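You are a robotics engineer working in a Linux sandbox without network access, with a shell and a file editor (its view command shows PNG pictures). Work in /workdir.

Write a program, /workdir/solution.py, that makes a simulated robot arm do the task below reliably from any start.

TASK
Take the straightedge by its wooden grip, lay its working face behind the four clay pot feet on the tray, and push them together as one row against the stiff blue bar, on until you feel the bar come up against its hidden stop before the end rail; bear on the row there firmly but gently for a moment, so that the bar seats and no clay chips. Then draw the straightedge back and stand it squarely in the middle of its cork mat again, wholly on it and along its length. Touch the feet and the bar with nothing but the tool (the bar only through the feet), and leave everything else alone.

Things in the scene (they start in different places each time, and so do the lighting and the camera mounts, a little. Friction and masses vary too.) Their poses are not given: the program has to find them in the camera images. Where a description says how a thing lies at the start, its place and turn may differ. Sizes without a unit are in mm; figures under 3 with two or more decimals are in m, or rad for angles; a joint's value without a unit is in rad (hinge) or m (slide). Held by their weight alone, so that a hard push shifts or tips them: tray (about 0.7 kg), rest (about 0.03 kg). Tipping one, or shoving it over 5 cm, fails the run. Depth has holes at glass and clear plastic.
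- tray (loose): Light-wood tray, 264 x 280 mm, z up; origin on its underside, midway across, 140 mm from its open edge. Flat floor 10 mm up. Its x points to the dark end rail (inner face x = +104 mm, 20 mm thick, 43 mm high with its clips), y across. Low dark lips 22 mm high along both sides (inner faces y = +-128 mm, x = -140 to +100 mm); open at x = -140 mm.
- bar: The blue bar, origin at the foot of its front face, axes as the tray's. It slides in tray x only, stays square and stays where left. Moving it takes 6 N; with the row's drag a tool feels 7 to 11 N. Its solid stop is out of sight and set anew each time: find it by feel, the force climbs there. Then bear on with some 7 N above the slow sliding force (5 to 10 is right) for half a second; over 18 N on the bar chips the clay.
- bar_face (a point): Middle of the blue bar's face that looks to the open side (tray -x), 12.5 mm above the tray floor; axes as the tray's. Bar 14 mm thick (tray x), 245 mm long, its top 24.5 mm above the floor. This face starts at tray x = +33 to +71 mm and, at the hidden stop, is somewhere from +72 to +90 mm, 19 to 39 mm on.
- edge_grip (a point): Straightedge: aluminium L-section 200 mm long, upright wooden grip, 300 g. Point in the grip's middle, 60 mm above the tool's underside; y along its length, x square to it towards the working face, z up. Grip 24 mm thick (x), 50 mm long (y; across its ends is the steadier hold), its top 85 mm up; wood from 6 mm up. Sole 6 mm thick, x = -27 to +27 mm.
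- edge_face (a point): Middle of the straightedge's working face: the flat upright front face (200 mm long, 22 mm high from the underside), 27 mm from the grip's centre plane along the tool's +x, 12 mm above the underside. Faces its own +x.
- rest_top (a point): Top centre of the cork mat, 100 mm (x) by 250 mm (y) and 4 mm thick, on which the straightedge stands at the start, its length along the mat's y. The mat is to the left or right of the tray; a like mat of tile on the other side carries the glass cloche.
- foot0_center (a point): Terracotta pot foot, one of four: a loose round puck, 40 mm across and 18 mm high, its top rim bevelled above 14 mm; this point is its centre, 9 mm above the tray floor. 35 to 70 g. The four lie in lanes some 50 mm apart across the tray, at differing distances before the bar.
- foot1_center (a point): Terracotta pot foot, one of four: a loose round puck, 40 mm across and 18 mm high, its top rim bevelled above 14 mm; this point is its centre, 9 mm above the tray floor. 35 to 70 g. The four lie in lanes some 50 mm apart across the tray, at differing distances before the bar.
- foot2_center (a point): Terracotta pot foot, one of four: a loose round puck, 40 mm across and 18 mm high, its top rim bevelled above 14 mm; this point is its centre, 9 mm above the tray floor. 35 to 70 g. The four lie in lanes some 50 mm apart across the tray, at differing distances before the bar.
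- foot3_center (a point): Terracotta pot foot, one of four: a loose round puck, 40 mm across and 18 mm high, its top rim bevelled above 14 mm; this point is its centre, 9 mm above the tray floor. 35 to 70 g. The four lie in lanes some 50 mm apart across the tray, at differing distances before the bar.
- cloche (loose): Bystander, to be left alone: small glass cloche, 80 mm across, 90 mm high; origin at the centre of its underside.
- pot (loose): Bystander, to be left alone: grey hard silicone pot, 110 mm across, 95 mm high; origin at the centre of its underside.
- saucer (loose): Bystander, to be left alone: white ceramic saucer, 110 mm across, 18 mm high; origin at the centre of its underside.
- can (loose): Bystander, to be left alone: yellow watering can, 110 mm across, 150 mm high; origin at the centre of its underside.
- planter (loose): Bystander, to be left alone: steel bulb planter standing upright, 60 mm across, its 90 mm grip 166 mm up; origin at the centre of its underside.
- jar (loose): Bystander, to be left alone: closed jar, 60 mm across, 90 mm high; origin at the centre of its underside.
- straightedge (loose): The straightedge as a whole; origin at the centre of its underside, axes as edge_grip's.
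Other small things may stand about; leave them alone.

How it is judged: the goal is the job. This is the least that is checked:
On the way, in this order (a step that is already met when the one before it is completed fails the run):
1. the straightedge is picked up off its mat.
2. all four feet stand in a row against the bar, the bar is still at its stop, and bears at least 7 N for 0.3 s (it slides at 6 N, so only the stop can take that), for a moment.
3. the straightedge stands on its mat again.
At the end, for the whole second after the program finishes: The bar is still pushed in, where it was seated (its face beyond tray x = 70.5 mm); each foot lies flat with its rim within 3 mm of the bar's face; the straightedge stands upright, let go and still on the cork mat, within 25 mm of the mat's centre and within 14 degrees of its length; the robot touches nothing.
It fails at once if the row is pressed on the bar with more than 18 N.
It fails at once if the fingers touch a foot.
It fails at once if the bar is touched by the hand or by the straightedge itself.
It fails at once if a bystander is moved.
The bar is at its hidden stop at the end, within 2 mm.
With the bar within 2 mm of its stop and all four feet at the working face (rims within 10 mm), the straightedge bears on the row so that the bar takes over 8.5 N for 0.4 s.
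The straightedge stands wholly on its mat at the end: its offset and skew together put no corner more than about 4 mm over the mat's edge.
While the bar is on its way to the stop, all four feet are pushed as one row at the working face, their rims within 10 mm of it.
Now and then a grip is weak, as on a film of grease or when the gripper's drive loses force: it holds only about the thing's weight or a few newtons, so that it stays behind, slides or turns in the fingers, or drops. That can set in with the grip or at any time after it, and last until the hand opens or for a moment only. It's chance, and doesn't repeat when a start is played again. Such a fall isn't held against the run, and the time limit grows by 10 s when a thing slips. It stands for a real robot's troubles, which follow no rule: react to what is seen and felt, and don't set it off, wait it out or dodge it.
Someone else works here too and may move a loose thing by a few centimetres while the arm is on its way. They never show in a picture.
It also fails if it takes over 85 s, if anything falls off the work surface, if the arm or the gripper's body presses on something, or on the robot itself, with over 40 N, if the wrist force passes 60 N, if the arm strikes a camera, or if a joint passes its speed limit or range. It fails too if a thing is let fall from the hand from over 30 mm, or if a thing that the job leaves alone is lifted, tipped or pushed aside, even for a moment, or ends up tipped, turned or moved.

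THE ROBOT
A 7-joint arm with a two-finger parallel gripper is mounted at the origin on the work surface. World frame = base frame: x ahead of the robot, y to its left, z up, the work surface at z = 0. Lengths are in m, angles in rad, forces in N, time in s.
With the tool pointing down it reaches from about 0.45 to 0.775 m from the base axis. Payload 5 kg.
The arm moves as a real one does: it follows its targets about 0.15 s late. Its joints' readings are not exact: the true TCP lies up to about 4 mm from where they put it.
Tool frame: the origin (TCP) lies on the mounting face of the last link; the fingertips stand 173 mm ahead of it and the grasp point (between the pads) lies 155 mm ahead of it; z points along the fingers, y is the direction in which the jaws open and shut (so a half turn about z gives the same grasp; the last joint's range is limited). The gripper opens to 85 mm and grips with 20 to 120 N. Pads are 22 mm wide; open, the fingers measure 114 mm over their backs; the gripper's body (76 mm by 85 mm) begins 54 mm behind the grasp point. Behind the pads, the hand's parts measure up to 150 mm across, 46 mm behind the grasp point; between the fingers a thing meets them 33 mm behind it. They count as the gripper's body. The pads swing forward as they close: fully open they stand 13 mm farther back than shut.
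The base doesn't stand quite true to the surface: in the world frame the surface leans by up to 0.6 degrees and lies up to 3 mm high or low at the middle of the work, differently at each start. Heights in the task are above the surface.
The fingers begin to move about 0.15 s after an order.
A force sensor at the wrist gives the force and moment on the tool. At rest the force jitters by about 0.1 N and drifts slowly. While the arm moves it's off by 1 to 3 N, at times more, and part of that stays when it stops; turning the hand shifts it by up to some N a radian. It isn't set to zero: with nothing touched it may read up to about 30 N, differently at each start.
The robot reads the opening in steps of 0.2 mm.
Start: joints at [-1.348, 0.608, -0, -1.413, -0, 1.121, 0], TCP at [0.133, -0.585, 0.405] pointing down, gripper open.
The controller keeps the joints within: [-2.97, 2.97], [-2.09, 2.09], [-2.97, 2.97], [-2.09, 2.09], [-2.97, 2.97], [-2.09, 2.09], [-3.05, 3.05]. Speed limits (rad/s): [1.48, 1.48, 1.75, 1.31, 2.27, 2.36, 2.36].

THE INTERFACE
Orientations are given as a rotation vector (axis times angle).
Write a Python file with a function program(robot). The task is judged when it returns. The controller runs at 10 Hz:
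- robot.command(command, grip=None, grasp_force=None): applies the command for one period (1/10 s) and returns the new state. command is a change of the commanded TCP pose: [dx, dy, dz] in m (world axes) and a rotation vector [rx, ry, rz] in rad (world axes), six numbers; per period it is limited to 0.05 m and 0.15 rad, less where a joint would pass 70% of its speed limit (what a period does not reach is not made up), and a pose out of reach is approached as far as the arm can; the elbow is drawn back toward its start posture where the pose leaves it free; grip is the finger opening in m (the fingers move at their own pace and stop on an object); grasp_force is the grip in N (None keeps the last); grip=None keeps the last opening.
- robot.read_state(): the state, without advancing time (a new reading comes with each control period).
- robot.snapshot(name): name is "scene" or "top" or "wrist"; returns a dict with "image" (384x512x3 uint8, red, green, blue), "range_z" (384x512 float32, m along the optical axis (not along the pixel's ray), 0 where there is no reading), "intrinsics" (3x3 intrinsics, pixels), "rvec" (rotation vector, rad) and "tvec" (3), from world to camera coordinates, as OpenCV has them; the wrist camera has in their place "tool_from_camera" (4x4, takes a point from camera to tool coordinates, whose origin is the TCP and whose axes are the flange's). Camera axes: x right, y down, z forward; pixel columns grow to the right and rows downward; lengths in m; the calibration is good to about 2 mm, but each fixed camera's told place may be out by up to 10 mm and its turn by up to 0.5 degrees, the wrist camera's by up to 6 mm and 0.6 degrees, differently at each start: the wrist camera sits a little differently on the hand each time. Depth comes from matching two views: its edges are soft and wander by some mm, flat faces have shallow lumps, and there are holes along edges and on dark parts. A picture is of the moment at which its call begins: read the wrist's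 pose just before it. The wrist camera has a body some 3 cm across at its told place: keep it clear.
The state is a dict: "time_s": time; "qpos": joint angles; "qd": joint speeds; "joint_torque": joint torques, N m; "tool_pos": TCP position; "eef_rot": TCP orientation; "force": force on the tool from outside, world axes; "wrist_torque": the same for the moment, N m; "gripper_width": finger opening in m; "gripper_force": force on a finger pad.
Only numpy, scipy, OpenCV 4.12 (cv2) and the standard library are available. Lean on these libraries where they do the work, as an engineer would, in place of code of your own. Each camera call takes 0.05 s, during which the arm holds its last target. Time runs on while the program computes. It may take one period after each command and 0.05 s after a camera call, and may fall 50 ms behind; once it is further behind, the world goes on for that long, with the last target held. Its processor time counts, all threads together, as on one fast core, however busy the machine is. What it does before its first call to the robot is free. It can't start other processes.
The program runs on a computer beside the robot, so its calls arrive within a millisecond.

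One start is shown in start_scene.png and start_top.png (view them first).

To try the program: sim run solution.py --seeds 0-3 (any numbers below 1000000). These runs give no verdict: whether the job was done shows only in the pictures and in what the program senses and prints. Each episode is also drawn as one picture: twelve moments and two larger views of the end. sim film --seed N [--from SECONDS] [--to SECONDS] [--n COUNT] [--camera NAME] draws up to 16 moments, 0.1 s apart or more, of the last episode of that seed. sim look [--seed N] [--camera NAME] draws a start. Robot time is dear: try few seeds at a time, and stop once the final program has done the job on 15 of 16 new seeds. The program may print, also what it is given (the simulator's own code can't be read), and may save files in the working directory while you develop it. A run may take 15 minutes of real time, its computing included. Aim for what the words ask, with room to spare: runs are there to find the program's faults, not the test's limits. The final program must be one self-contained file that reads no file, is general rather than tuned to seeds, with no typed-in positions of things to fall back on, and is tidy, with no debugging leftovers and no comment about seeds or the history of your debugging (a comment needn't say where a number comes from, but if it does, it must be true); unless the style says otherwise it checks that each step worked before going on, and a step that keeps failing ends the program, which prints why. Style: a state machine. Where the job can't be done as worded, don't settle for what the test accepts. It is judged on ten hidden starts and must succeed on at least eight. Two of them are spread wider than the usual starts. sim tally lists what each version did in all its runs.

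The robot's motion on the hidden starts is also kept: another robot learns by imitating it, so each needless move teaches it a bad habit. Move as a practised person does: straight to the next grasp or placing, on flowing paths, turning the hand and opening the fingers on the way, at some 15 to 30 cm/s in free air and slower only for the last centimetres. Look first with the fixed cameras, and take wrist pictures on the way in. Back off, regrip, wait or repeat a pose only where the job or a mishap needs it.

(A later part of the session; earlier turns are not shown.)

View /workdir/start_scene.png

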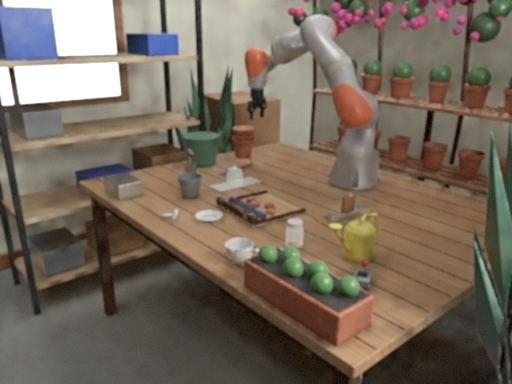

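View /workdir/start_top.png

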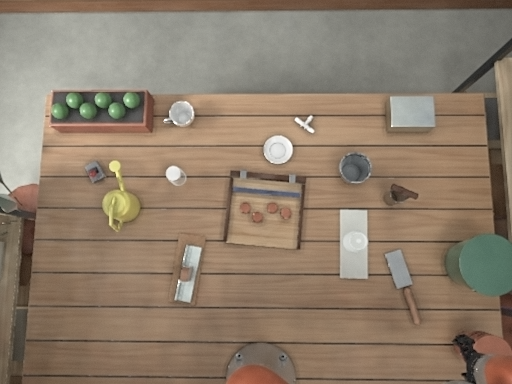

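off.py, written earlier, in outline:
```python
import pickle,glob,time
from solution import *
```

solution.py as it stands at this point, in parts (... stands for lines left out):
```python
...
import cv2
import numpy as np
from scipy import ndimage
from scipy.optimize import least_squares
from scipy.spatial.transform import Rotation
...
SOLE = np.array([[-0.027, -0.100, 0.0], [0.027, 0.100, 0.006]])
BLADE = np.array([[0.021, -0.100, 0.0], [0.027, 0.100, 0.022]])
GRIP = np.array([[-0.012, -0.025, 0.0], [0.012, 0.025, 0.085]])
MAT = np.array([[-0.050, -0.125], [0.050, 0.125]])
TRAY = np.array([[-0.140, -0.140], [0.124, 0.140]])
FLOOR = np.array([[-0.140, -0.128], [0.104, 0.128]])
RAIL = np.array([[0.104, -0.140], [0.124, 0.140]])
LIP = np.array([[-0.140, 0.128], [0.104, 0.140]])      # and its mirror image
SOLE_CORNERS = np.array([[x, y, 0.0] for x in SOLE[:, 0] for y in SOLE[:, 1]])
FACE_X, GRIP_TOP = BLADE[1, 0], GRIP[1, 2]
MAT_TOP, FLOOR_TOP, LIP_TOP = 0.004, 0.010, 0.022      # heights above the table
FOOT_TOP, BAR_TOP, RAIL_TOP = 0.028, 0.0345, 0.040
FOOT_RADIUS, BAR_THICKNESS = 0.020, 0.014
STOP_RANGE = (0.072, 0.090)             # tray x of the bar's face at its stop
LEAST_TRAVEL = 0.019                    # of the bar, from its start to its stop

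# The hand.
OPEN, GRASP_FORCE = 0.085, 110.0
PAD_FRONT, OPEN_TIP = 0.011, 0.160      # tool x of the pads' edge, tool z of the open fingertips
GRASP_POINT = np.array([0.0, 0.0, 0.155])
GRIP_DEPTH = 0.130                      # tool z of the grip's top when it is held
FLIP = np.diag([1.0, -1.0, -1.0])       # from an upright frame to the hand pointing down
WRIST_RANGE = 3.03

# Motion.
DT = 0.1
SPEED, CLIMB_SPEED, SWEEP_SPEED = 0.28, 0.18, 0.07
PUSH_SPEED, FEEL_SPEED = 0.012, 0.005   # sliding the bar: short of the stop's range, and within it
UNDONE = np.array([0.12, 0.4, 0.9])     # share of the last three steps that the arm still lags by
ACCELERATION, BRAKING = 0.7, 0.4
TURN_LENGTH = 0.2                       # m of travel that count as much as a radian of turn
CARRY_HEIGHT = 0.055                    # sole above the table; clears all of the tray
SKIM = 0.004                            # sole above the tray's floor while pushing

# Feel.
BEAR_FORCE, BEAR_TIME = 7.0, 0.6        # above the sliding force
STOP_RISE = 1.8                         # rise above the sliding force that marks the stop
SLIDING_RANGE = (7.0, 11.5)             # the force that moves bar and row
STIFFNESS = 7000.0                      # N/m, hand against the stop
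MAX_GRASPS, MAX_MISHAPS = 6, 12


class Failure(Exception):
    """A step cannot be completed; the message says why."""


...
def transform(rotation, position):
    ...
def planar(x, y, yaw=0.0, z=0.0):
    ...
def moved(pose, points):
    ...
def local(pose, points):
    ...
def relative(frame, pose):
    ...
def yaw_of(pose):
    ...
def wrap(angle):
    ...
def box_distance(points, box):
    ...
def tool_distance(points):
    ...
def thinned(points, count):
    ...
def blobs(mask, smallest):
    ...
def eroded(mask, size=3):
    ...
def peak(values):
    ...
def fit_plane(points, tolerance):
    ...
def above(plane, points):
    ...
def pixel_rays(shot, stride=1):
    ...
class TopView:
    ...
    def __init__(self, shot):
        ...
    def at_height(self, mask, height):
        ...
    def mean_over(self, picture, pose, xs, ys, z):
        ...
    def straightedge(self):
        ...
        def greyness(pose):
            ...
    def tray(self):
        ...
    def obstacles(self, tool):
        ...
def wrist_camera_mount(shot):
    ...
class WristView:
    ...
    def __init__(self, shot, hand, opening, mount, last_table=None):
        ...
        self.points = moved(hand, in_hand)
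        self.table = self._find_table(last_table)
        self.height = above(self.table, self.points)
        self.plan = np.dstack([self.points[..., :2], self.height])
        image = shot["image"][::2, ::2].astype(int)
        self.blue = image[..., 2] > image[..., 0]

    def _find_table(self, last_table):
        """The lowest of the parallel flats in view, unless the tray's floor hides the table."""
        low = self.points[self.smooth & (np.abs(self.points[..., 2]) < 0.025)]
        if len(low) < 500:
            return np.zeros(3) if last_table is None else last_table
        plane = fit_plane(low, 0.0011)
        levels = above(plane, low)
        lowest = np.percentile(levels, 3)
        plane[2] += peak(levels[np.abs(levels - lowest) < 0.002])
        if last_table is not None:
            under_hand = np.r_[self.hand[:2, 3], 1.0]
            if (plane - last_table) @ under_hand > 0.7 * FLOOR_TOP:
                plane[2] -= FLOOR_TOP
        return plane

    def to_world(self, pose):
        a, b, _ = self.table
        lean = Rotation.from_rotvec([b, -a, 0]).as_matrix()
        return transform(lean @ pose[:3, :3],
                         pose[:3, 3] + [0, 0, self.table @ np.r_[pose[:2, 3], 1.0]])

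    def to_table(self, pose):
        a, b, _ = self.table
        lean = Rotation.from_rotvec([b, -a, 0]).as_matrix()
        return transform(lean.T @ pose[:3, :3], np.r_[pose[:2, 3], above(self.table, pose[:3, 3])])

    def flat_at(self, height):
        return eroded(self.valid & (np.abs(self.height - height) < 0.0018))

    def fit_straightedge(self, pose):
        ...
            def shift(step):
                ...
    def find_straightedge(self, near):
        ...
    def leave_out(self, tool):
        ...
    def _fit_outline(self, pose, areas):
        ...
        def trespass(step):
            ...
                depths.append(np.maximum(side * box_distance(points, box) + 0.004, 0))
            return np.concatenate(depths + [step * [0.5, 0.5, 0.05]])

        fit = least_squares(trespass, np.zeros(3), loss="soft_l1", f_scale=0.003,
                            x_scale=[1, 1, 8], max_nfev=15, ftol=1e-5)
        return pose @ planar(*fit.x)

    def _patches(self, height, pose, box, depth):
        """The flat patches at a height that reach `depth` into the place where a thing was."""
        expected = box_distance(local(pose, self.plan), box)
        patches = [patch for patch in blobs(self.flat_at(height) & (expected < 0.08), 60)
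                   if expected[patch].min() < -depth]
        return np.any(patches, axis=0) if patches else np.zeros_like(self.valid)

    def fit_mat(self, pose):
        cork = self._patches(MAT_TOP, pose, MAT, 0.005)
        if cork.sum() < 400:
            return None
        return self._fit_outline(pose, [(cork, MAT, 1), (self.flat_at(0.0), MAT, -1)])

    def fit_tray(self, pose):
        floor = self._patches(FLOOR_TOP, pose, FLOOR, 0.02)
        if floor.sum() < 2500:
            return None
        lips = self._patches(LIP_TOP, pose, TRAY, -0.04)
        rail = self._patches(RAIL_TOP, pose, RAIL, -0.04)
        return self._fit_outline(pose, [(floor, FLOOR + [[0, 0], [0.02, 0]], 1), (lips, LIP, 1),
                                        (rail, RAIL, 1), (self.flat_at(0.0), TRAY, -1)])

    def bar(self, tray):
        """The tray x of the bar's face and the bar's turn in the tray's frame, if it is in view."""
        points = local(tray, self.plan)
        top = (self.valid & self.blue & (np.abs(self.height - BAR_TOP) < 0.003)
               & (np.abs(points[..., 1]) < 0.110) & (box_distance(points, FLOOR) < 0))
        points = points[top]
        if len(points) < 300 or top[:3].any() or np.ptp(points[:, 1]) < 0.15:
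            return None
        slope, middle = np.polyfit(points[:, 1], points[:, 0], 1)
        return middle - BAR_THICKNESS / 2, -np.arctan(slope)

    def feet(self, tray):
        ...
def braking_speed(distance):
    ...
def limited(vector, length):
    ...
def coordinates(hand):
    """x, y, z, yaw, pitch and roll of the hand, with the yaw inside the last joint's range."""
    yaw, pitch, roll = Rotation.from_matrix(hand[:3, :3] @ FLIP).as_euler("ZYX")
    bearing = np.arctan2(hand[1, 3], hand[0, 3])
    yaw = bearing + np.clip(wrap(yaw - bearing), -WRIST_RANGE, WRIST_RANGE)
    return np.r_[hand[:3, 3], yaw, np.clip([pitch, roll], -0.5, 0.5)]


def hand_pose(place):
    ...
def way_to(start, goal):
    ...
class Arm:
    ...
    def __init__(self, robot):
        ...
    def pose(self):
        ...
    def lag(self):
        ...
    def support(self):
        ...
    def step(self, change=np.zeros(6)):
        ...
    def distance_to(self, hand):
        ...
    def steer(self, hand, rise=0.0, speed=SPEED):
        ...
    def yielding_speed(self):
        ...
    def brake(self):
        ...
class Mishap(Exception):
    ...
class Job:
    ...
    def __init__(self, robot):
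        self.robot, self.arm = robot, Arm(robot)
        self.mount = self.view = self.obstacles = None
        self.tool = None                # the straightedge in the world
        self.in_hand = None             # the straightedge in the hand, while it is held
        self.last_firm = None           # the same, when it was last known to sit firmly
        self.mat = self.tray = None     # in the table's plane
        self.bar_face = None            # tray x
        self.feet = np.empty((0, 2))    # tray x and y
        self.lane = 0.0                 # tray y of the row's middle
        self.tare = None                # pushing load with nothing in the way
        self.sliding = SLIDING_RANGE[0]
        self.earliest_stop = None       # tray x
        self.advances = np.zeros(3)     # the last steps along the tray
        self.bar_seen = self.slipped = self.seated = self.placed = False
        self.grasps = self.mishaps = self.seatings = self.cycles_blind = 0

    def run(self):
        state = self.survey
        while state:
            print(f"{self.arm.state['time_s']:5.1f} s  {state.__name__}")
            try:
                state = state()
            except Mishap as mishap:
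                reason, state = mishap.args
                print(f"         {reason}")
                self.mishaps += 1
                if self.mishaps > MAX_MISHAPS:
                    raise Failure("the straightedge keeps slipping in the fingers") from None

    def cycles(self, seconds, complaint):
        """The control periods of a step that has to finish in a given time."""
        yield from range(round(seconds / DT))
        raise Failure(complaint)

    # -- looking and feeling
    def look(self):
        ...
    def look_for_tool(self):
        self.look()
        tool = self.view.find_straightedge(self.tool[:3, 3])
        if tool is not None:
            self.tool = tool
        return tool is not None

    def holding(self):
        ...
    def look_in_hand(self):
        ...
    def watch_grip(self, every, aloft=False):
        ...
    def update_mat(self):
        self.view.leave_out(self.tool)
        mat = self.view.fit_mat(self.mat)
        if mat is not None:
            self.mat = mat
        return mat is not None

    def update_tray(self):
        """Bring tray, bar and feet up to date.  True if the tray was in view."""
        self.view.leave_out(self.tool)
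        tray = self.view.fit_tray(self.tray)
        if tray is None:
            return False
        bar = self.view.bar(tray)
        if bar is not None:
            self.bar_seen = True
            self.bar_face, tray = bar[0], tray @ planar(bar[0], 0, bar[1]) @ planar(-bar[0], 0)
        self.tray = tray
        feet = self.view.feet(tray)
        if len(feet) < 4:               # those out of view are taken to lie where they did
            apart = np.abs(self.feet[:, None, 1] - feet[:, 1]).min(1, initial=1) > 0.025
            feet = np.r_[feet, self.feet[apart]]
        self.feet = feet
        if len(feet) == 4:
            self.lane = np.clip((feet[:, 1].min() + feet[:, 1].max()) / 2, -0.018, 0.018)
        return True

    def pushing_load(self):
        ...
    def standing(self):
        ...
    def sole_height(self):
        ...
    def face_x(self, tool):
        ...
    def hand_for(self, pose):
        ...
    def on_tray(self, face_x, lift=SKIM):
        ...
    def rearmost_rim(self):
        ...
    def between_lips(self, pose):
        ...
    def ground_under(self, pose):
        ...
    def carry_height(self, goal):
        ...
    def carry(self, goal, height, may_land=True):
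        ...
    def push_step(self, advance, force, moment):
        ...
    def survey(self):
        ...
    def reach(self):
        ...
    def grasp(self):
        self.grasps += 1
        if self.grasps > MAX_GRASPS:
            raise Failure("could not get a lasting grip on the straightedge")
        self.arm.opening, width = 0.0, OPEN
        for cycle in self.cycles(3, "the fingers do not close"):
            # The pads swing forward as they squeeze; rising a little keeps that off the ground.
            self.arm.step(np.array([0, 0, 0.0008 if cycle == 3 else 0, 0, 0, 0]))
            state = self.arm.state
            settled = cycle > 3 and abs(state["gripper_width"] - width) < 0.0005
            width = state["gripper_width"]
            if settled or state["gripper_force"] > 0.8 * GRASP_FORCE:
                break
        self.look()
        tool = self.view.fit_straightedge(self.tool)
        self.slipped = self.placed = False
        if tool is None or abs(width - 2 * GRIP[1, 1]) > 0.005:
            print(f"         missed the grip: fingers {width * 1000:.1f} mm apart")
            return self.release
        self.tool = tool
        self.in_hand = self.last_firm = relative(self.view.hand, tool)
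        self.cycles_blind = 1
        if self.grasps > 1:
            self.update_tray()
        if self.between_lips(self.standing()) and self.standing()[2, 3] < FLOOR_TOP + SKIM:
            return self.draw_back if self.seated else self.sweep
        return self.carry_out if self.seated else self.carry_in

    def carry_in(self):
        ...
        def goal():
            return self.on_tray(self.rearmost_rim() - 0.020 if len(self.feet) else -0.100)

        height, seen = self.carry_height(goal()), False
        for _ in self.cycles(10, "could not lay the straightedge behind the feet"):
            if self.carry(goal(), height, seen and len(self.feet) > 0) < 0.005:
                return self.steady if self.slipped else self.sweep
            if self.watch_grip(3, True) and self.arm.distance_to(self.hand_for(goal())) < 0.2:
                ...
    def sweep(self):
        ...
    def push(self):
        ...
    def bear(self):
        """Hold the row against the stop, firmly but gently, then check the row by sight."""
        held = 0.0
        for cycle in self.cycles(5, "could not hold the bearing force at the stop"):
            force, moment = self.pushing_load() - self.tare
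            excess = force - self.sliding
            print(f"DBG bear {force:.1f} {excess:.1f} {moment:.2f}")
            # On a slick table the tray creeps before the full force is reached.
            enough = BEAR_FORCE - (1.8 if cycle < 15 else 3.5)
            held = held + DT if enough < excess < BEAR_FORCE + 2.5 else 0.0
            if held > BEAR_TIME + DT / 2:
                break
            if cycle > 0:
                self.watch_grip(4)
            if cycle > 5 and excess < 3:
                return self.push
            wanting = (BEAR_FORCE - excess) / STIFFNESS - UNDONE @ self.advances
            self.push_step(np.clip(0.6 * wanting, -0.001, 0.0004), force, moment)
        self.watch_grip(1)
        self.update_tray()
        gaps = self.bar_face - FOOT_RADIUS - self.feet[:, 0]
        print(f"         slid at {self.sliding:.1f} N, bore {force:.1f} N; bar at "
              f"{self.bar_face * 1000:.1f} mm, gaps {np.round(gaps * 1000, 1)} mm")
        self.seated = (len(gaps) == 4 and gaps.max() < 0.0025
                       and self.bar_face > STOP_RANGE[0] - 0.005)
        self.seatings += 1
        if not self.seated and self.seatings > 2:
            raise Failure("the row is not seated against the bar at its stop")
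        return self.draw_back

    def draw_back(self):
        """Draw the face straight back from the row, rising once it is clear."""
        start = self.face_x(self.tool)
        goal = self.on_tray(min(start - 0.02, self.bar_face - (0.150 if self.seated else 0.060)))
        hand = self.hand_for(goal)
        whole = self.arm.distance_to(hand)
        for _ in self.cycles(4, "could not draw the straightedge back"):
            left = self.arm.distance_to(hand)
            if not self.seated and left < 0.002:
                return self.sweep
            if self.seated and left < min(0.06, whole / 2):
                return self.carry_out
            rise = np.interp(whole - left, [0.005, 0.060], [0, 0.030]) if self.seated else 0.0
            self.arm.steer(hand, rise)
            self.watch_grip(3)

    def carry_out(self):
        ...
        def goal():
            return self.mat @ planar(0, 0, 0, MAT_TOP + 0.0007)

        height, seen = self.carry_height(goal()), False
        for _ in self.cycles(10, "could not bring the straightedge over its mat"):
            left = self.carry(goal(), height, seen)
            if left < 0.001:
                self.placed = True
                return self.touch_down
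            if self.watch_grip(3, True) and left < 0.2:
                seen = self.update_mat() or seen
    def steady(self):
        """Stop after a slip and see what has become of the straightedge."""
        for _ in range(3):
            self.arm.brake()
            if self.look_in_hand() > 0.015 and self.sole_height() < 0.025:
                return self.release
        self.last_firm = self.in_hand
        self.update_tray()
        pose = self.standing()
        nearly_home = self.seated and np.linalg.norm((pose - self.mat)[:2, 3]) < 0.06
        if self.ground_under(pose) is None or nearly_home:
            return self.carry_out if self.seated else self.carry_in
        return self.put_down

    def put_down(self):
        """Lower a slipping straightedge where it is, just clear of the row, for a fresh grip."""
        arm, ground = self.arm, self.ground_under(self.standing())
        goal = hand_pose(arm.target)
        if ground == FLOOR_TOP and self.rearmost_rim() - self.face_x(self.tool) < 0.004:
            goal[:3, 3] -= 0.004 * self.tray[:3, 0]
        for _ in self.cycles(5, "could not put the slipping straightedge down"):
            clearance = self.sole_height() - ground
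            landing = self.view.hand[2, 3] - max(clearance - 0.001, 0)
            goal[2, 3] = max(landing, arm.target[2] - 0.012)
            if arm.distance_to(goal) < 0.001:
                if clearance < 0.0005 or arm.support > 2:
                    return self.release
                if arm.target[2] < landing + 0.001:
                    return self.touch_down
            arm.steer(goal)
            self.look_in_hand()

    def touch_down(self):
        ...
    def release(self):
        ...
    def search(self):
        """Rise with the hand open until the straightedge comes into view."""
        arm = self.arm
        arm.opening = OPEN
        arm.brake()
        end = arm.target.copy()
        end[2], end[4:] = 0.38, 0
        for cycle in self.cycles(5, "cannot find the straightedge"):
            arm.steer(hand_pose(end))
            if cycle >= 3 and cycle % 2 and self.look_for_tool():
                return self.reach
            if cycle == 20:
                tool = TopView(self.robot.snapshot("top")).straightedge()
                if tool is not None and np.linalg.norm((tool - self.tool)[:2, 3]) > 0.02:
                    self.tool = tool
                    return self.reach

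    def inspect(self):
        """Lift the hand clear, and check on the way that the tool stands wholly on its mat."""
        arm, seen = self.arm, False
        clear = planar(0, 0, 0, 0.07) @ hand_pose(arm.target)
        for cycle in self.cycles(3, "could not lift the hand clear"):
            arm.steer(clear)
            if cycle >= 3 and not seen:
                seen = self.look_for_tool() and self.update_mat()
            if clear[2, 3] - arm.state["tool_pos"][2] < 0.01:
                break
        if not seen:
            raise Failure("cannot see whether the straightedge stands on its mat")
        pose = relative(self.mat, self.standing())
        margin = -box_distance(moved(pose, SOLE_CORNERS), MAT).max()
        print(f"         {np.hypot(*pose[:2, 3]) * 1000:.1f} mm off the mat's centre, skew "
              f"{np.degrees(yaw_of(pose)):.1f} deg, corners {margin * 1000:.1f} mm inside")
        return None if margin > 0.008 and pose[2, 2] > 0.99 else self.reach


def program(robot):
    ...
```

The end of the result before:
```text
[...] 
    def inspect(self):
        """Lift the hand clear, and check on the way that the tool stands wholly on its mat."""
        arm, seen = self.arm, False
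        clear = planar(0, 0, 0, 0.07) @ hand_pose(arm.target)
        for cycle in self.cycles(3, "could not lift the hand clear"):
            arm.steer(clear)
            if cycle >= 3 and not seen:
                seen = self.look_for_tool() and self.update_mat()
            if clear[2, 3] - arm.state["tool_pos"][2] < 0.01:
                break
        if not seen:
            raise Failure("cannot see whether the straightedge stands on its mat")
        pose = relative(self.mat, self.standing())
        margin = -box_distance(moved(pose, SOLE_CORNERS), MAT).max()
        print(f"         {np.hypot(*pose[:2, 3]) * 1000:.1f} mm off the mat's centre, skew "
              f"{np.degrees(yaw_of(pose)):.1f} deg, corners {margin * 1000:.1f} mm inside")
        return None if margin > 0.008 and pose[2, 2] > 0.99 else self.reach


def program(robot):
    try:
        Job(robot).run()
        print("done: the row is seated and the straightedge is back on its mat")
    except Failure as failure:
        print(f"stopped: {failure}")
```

```bash
cd /workdir; cat > replay.py <<'E'
from off import *
import sys
def load(n):
    P=sum([pickle.load(open(f,'rb')) for f in sorted(glob.glob('data/run%s.pic*'%n))],[]);return P,pickle.load(open('data/run%s.log'%n,'rb'))
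def views(n):
    P,L=load(n);m=wrist_camera_mount(P[0][2]);tab=None
    for w,s,sh in P[2:]:
        if 'rvec' in sh: continue
        hand=transform(Rotation.from_rotvec(s['eef_rot']).as_matrix(),s['tool_pos']);V=WristView(sh,hand,s['gripper_width'],m,tab);tab=V.table
        j=next((l[3] for l in L if l[2]['time_s']>s['time_s']+.01),L[-1][3])
        yield w,s,sh,V,j
if __name__=='__main__':
    for w,s,sh,V,j in views(sys.argv[1]):
        if float(sys.argv[2])<s['time_s']<float(sys.argv[3]):
            print(w,round(s['time_s'],2),np.degrees(V.table[:2]).round(2).tolist(),round(V.table@np.r_[V.hand[:2,3],1]*1000,1),fmt(relative(j['tray'],V.to_table(j['tool']))),(j['feet']*1000).round().tolist())
E
python3 replay.py 17284482 15 20.5
```

```text
push 15.45 [0.34, 0.27] -4.5 [13.67, 0.86, 13.69, -0.11, 0.35, -0.01] [[28.0, 77.0], [28.0, 26.0], [27.0, -27.0], [27.0, -75.0]]
push 15.9 [0.34, 0.28] -4.5 [15.64, 0.87, 13.68, -0.15, 0.41, -0.02] [[28.0, 77.0], [28.0, 26.0], [27.0, -27.0], [27.0, -75.0]]
bear 16.45 [0.36, 0.27] -4.5 [16.35, 0.86, 13.5, -0.12, 0.6, -0.03] [[28.0, 77.0], [28.0, 26.0], [27.0, -27.0], [27.0, -75.0]]
bear 16.6 [0.32, 0.28] -4.5 [15.19, 0.82, 9.9, -0.19, -0.14, -0.02] [[28.0, 77.0], [28.0, 26.0], [27.0, -27.0], [27.0, -75.0]]
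steady 16.75 [0.31, 0.28] -4.6 [15.2, 0.83, 9.94, -0.13, -0.1, 0.03] [[28.0, 77.0], [28.0, 26.0], [27.0, -27.0], [27.0, -75.0]]
steady 16.9 [0.31, 0.28] -4.5 [15.22, 0.76, 9.9, -0.08, -0.09, 0.01] [[28.0, 77.0], [28.0, 26.0], [27.0, -27.0], [27.0, -75.0]]
steady 17.05 [0.3, 0.27] -4.5 [14.39, 0.46, 9.88, -0.16, -0.11, -0.01] [[61.0, 78.0], [62.0, 27.0], [61.0, -27.0], [63.0, -75.0]]
put_down 17.2 [0.31, 0.28] -4.5 [14.15, 0.55, 9.9, -0.1, -0.1, 0.01] [[61.0, 78.0], [62.0, 27.0], [61.0, -27.0], [63.0, -75.0]]
release 17.55 [0.31, 0.29] -4.5 [10.52, 0.22, 9.86, -0.03, -0.06, 0.01] [[61.0, 78.0], [62.0, 27.0], [61.0, -27.0], [63.0, -75.0]]
reach 17.9 [-5.76, 1.93] -11.9 [10.52, 0.16, 17.39, -0.05, -6.36, -0.03] [[61.0, 78.0], [62.0, 27.0], [61.0, -27.0], [63.0, -75.0]]
grasp 18.65 [-2.96, 1.12] -10.0 [10.67, 0.21, 15.47, -0.06, -3.45, -0.01] [[61.0, 78.0], [62.0, 27.0], [61.0, -27.0], [63.0, -75.0]]
carry_in 18.9 [0.32, 0.29] -4.5 [6.05, 0.06, 15.62, -0.01, 1.09, -0.04] [[63.0, -27.0], [62.0, 77.0], [62.0, 27.0], [62.0, -75.0]]
carry_in 19.25 [0.31, 0.28] -4.6 [-5.85, 1.57, 36.39, -0.06, 0.93, -0.0] [[63.0, 77.0], [62.0, 27.0], [62.0, -27.0], [62.0, -75.0]]
sweep 19.7 [0.33, 0.28] -4.6 [-0.75, 1.25, 15.58, -0.01, 0.14, -0.02] [[61.0, 78.0], [62.0, -26.0], [62.0, -75.0], [63.0, 27.0]]
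push 20.05 [0.3, 0.28] -4.5 [11.42, 1.48, 13.91, 0.01, 0.06, -0.0] [[61.0, 78.0], [62.0, -26.0], [62.0, -75.0], [63.0, 27.0]]
```

```bash
cd /workdir; python3 - <<'E'
s=open('solution.py').read()
def rep(a,b):
    global s
    assert s.count(a)==1,(a,s.count(a)); s=s.replace(a,b)
def cut(a,b,new):
    global s
    i=s.index(a);j=s.index(b,i);s=s[:i]+new+s[j:]
cut('    def _find_table','    def to_world','''    def _find_table(self, last_table):
        """The table's plane, from the parallel flats in view: table, mats and the tray's floor."""
        expected = np.zeros(3) if last_table is None else last_table
        heights = above(expected, self.points)
        ceiling = 0.020 if last_table is None else FLOOR_TOP + 0.004
        low = thinned(self.points[self.smooth & (heights > -0.02) & (heights < ceiling)], 1500)
        if len(low) < 500:
            return expected
        # The right slope is the one that gathers the heights into the sharpest levels.
        slopes = np.mgrid[-0.03:0.031:0.005, -0.03:0.031:0.005].reshape(2, -1).T
        trials = low[:, 2] - slopes @ low[:, :2].T
        best = np.argmax([np.sum(np.bincount(((t - t.min()) / 0.001).astype(int)) ** 2)
                          for t in trials])
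        levels = trials[best]
        plane = np.r_[slopes[best], peak(levels[np.abs(levels - np.percentile(levels, 3)) < 0.002])]
        if last_table is not None and (plane - last_table) @ np.r_[self.hand[:2, 3], 1] > 0.007:
            plane[2] -= FLOOR_TOP       # the tray hides all of the table
        rows, flats = np.c_[low[:, :2], np.ones(len(low))], np.array([0, MAT_TOP, FLOOR_TOP])
        for _ in range(3):
            misfit = above(plane, low)[:, None] - flats
            near = np.abs(misfit) < 0.0013
            plane += np.linalg.lstsq(rows[near.any(1)], misfit[near], rcond=None)[0]
        return plane

''')
cut('''            if cycle == 20:
                tool = TopView''','''
    def inspect''','')
rep('self.cycles(5, "cannot find the straightedge")','self.cycles(3, "cannot find the straightedge standing upright")')
rep('''        if tool is not None:
            self.tool = tool
        return tool is not None
''','''        if tool is None or tool[2, 2] < np.cos(MAX_TILT):
            return False
        self.tool = tool
        return True
''')
rep("WRIST_RANGE = 3.03\n","WRIST_RANGE, MAX_TILT = 3.03, 0.6\n")
rep("np.clip([pitch, roll], -0.5, 0.5)","np.clip([pitch, roll], -MAX_TILT, MAX_TILT)")
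open('solution.py','w').write(s)
E
cat > chk.py <<'E'
from replay import *
for f in sorted(glob.glob('data/run*.log')):
    n=f[8:-4];t0=time.process_time();T=[(np.degrees(V.table[:2]),V.table@np.r_[V.hand[:2,3],1]*1000,w) for w,s,sh,V,j in views(n)]
    a=np.array([t[0] for t in T]);z=np.array([t[1] for t in T])
    print(n,len(T),'slope max %.2f step %.2f  z %.1f..%.1f step %.1f'%(abs(a).max(),abs(np.diff(a,axis=0)).max(),z.min(),z.max(),abs(np.diff(z)).max()),round((time.process_time()-t0)/len(T),3))
E
OMP_NUM_THREADS=1 OPENBLAS_NUM_THREADS=1 python3 chk.py
```

```text
16538049 46 slope max 1.08 step 0.18  z -2.8..0.4 step 0.4 0.008
16539204 43 slope max 0.45 step 0.11  z -2.0..0.2 step 0.5 0.008
16718227 40 slope max 0.76 step 0.04  z -3.0..0.2 step 0.6 0.007
16719563 44 slope max 0.67 step 0.16  z -7.9..-3.0 step 0.8 0.007
16724678 39 slope max 0.66 step 0.09  z -7.6..-4.4 step 0.4 0.009
16739559 51 slope max 0.41 step 0.13  z -0.4..2.4 step 0.5 0.008
16768900 42 slope max 0.76 step 0.14  z -4.6..-0.5 step 0.5 0.008
16772200 41 slope max 0.56 step 0.09  z -0.2..1.1 step 0.3 0.008
16929479 35 slope max 0.65 step 0.08  z -7.6..-5.1 step 0.4 0.008
16974798 69 slope max 0.47 step 0.12  z -2.1..0.2 step 0.6 0.007
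17187322 56 slope max 0.76 step 0.05  z -3.0..0.2 step 0.6 0.007
17194126 55 slope max 0.56 step 0.08  z -0.2..1.1 step 0.3 0.008
17256369 67 slope max 0.44 step 0.39  z -1.6..0.2 step 0.6 0.009
17284482 72 slope max 0.65 step 0.10  z -7.6..-4.4 step 0.4 0.009
```

```bash
cd /workdir; python3 - <<'E'
s=open('solution.py').read()
def rep(a,b):
    global s
    assert s.count(a)==1,(a,s.count(a)); s=s.replace(a,b)
def cut(a,b,new):
    global s
    i=s.index(a);j=s.index(b,i);s=s[:i]+new+s[j:]
rep("SLIDING_RANGE = (7.0, 11.5)             # the force that moves bar and row","SLIDING_RANGE = (6.0, 11.5)             # believable readings of the force that moves bar and row")
rep("MAX_GRASPS, MAX_MISHAPS = 6, 12","\nMAX_GRASPS, MAX_SEATINGS, MAX_STATES = 6, 3, 70")
cut("        state = self.survey\n","    def cycles",'''        state = self.survey
        for _ in range(MAX_STATES):
            print(f"{self.arm.state['time_s']:5.1f} s  {state.__name__}")
            try:
                state = state()
            except Mishap as mishap:
                reason, state = mishap.args
                print(f"         {reason}")
            if state is None:
                return
        raise Failure("too many steps had to be done over")

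''')
rep("self.grasps = self.mishaps = ","self.grasps = ")
rep('''        self.tare = None  ''','''        self.gaps = None                # between the feet and the bar, when last seen together
        self.ground = None              # height of the ground that put_down lowers to
        self.tare = None  ''')
rep('''        if len(feet) < 4:  ''','''        if bar is not None and len(feet) == 4:
            self.gaps = self.bar_face - FOOT_RADIUS - feet[:, 0]
        if len(feet) < 4:  ''')
cut("        self.watch_grip(1)\n        self.update_tray()","    def draw_back",'''        self.watch_grip(1)
        self.gaps = None
        self.update_tray()
        print(f"         slid at {self.sliding:.1f} N, bore {force:.1f} N, "
              f"bar at {self.bar_face * 1000:.1f} mm")
        if self.gaps is not None:
            print(f"         widest gap to the bar {self.gaps.max() * 1000:.1f} mm")
            self.seated = self.gaps.max() < 0.0025 and self.bar_face > STOP_RANGE[0] - 0.005
        self.seatings += 1
        if not self.seated and self.seatings >= MAX_SEATINGS:
            raise Failure("the four feet are not seen in a row against the bar at its stop")
        return self.draw_back

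''')
rep('''            if cycle > 5 and excess < 3:
                return self.push''','''            if cycle > 5 and excess < 3:        # not the stop after all: the bar slides on
                self.sliding = np.clip(force, self.sliding, SLIDING_RANGE[1])
                return self.push''')
rep('''        if self.grasps > 1:
            self.update_tray()
''','''        if self.grasps > 1 and self.update_tray() and self.seated:
            self.seated = self.gaps.max() < 0.004       # a falling tool may have upset the row
''')
rep('''                return self.steady if self.slipped else self.sweep
''','''                self.ground = self.ground_under(goal())
                return self.put_down if self.slipped and self.ground else self.sweep
''')
rep('''        if self.ground_under(pose) is None or nearly_home:''','''        self.ground = self.ground_under(pose)
        if self.ground is None or nearly_home:''')
rep("arm, ground = self.arm, self.ground_under(self.standing())","arm, ground = self.arm, self.ground")
rep("margin > 0.008","margin > 0.015")
rep('''        slope, middle = np.polyfit(''','''        points = points[np.abs(points[:, 0] - np.median(points[:, 0])) < BAR_THICKNESS]
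        slope, middle = np.polyfit(''')
open('solution.py','w').write(s)
E
cat > chk2.py <<'E'
from replay import *
rng=np.random.default_rng(1)
for n in ['16538049','16539204','16718227','16719563','16724678','16739559','16768900','16772200']:
    A=list(views(n));E={'tray':[],'mat':[]};fl=[];br=[]
    ci=[a for a in A if a[0]=='carry_in'][-4:];co=[a for a in A if a[0]=='carry_out'][-4:]
    for a in A:
        a[3].leave_out(a[4]['tool'])
        if a[0] in('sweep','push','bear'): fl.append(a[3]._patches(FLOOR_TOP,a[4]['tray'],FLOOR,.02).sum())
        if a[0]=='bear':
            V=a[3];m=V.flat_at(BAR_TOP);im=a[2]['image'][::2,::2][m].astype(float);br=np.percentile(im[:,2]/im[:,0],[1,10,50])
    for name,seq in(('tray',ci),('mat',co)):
        for k in range(8):
            ang=rng.uniform(0,6.28);ref=seq[-1][4][name];p=ref@planar(.055*np.cos(ang),.055*np.sin(ang),rng.uniform(-.25,.25));e=[]
            for a in seq:
                q=getattr(a[3],'fit_'+name)(p);p=p if q is None else q;r=relative(ref,p);e+=[np.hypot(*r[:2,3])*1000,abs(np.degrees(yaw_of(r)))]
            E[name].append(e)
    print(n,'tray',np.max(E['tray'],0),'mat',np.max(E['mat'],0),'floor',min(fl),np.round(br,2).tolist())
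E
OMP_NUM_THREADS=1 OPENBLAS_NUM_THREADS=1 python3 chk2.py
```

```text
16538049 tray [3.3 0.2 1.4 0.1 1.4 0.1 1.4 0. ] mat [55.  13.8 55.  13.8 55.  34.3 55.  13.8] floor 3708 [1.47, 1.5, 1.55]
16539204 tray [1.6 0.4 1.2 0.6 1.  0.6 1.  0. ] mat [2.  0.2 1.6 0.2 1.6 0.2 0.  0. ] floor 3765 [1.56, 1.62, 1.75]
16718227 tray [1.6 0.1 1.  0.3 0.7 0.  0.3 0. ] mat [2.6 0.  0.6 0.1 0.2 0.  0.  0. ] floor 3535 [1.5, 1.55, 1.7]
16719563 tray [55.   3.8  1.4  0.3  0.6  0.5  0.   0. ] mat [55.  10.6 55.  10.6 55.  10.6 55.   9.7] floor 3740 [1.14, 1.37, 1.7]
16724678 tray [2.4 0.4 0.2 0.1 0.2 0.  0.  0. ] mat [84.2 59.2 83.5 10.8 81.7  0.7  0.4  0.2] floor 3669 [1.15, 1.24, 1.51]
16739559 tray [2.5 0.5 2.  0.2 1.8 0.8 1.8 0. ] mat [55.1 11.6 55.1 11.6 55.1 11.6  0.   0. ] floor 3197 [1.3, 1.41, 1.63]
16768900 tray [1.4 0.3 1.  0.4 0.6 1.1 0.1 0. ] mat [105.6  91.4  96.8  82.5  96.8  82.5   4.3   1. ] floor 3659 [1.4, 1.44, 1.59]
16772200 tray [32.7  0.1  7.6  0.4  3.   0.   3.   0.1] mat [0.7 0.  0.7 0.  0.7 0.1 0.  0. ] floor 3876 [1.46, 1.51, 1.58]
```

```bash
cd /workdir; python3 - <<'E'
s=open('solution.py').read()
def rep(a,b):
    global s
    assert s.count(a)==1,(a,s.count(a)); s=s.replace(a,b)
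def cut(a,b,new):
    global s
    i=s.index(a);j=s.index(b,i);s=s[:i]+new+s[j:]
cut("        rims = []\n","    def _patches",'''        rims = [thinned(self.plan[mask & ~eroded(mask)], 800) for mask, _, _ in areas]

        def trespass(steps, clouds, margin):
            """How far each point lies on the wrong side of its outline, for each step in pose."""
            x, y, yaw = np.atleast_2d(steps).T[..., None]
            depths = []
            for cloud, (_, box, side) in zip(clouds, areas):
                points = (cloud[:, 0] - x + 1j * (cloud[:, 1] - y)) * np.exp(-1j * yaw)
                distance = box_distance(np.dstack([points.real, np.abs(points.imag)]), box)
                depths.append(np.maximum(side * distance + margin, 0))
            return np.hstack(depths)

        rims = [local(pose, rim) for rim in rims]
        start = np.zeros(3)
        if np.sum(trespass(start, rims, 0.0) > 0.012) > 30:     # it has been moved: search first
            grid = np.mgrid[-0.06:0.061:0.015, -0.06:0.061:0.02, -0.3:0.31:0.15].reshape(3, -1).T
            misfit = np.minimum(trespass(grid, [rim[::4] for rim in rims], 0.0), 0.02).sum(1)
            start = grid[np.argmin(misfit + np.linalg.norm(grid * [1, 1, 0.2], axis=1))]
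        fit = least_squares(
            lambda step: np.r_[trespass(step, rims, 0.004)[0], (step - start) * [0.5, 0.5, 0.05]],
            start, loss="soft_l1", f_scale=0.003, x_scale=[1, 1, 8], max_nfev=15, ftol=1e-5)
        return pose @ planar(*fit.x)

''')
cut("    def fit_mat","    def fit_tray",'''    def fit_mat(self, pose):
        """The mat's pose and whether it shows; bare table tells where it is not, if it is hidden."""
        cork = self._patches(MAT_TOP, pose, MAT, 0.005)
        pose = self._fit_outline(pose, [(cork, MAT, 1), (self.flat_at(0.0), MAT, -1)])
        return pose, cork.sum() > 400

''')
cut("        mat = self.view.fit_mat","    def update_tray",'''        self.mat, seen = self.view.fit_mat(self.mat)
        return seen

''')
rep("seen = self.update_mat() or seen","seen = self.update_mat()")
open('solution.py','w').write(s)
s=open('chk2.py').read().replace("q=getattr(a[3],'fit_'+name)(p);","t0=time.process_time();q=getattr(a[3],'fit_'+name)(p);tm=max(tm,time.process_time()-t0);q=q[0] if name=='mat' else q;").replace("fl=[];","fl=[];tm=0;").replace("'floor',min(fl),np.round(br,2).tolist()","round(tm,3)").replace("range(8)","range(16)")
s+='''    p=A[0][4]['mat'];o=[]
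    for a in A:
        if a[0] in('reach','carry_out','inspect'):
            q,seen=a[3].fit_mat(a[4]['mat']);r=relative(a[4]['mat'],q);o.append('%d%s'%(np.hypot(*r[:2,3])*1000,'' if seen else '?'))
    print('   unperturbed drift',*o)
'''
open('chk2.py','w').write(s)
E
OMP_NUM_THREADS=1 OPENBLAS_NUM_THREADS=1 python3 chk2.py
```

```text
16538049 tray [3.3 0.3 1.4 0.1 1.4 0.3 1.4 0. ] mat [58.2 31.2 34.1 17.6 30.5 16.4  0.3  0.1] 0.045
   unperturbed drift 0 0 0 0 0 0? 0? 0? 4 0 2? 0? 0 0 0 0
16539204 tray [1.5 0.4 1.2 0.6 1.  0.5 1.  0.1] mat [2.2 0.2 1.9 0.4 1.2 0.8 0.  0. ] 0.039
   unperturbed drift 0 0 0 0 0 0? 1 2 0 0 0? 0 0
16718227 tray [3.4 0.2 0.9 0.3 0.6 0.1 0.3 0.1] mat [1.6 0.  0.7 0.1 0.2 0.  0.  0. ] 0.042
   unperturbed drift 0 0 0 0 0 0? 0? 3? 2 0 0 0 0 0
16719563 tray [55.  13.3  1.4  0.3  0.6  0.5  0.   0.1] mat [92.7 14.8 94.9  7.7 76.4 13.9  0.   0. ] 0.039
   unperturbed drift 0 0 0 0 0 2? 3 2 0? 1? 0 0 0
16724678 tray [3.  0.4 0.9 0.3 0.9 0.2 0.9 0.1] mat [2.4 0.8 0.7 0.3 0.1 0.1 0.  0. ] 0.04
   unperturbed drift 0 0 0 0 0 0? 0? 1 2 0 0 0 0 0
16739559 tray [2.6 0.5 2.1 0.2 1.9 0.7 1.9 0.2] mat [54.1 14.4 51.4 18.  58.1 16.6  0.   0. ] 0.041
   unperturbed drift 0 0 0 0 0 0? 0? 0? 3 2 0 1? 4? 0 0
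16768900 tray [5.9 1.  0.9 0.4 0.6 1.  0.2 0.1] mat [1.4 0.2 1.7 0.8 1.6 1.  0.  0. ] 0.043
   unperturbed drift 0 0 0 0 0 0? 0? 1 0 0 0 3? 0 0
16772200 tray [32.6  3.2  7.6  0.4  3.6  0.3  3.2  0.1] mat [0.7 0.  0.7 0.  0.7 0.1 0.1 0. ] 0.041
   unperturbed drift 0 0 0 0 0 0? 0? 1 41 0 0 0 0 0
```

```bash
cd /workdir; cat > chk3.py <<'E'
from replay import *
A=[a for a in views('16772200') if a[0]=='carry_out'];ims=[]
for w,s,sh,V,j in A:
    V.leave_out(j['tool']);q,seen=V.fit_mat(j['mat']);r=relative(j['mat'],q);print(fmt(j['mat']),fmt(q),seen)
    im=sh['image'][::2,::2,::-1].copy();im[V.flat_at(0)]//=2;im[V._patches(MAT_TOP,j['mat'],MAT,.005)]=(0,255,0);ims.append(im)
cv2.imwrite('v.png',np.hstack(ims[1:7]))
E
python3 chk3.py
```

View /workdir/v.png

```text
[512.2, 291.82, 0.0, 86.27, 0.0, 0.0] [512.2, 291.82, 0.0, 86.27, 0.0, 0.0] False
[512.2, 291.82, 0.0, 86.27, 0.0, 0.0] [512.25, 292.49, 0.0, 85.83, 0.0, 0.0] False
[512.2, 291.82, 0.0, 86.27, 0.0, 0.0] [513.32, 292.72, 0.0, 85.71, 0.0, 0.0] True
[532.53, 329.04, 0.0, 63.18, 0.0, 0.0] [513.06, 292.65, 0.0, 86.03, 0.0, 0.0] True
[512.16, 292.47, 0.0, 86.11, 0.0, 0.0] [512.2, 292.5, 0.0, 86.06, 0.0, 0.0] True
[511.83, 292.25, 0.0, 86.04, 0.0, 0.0] [511.84, 292.26, 0.0, 86.04, 0.0, 0.0] True
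[511.66, 292.07, 0.0, 85.93, 0.0, 0.0] [511.73, 292.09, 0.0, 85.93, 0.0, 0.0] True
[512.34, 291.84, 0.0, 86.06, 0.0, 0.0] [512.36, 291.92, 0.0, 86.05, 0.0, 0.0] True
```

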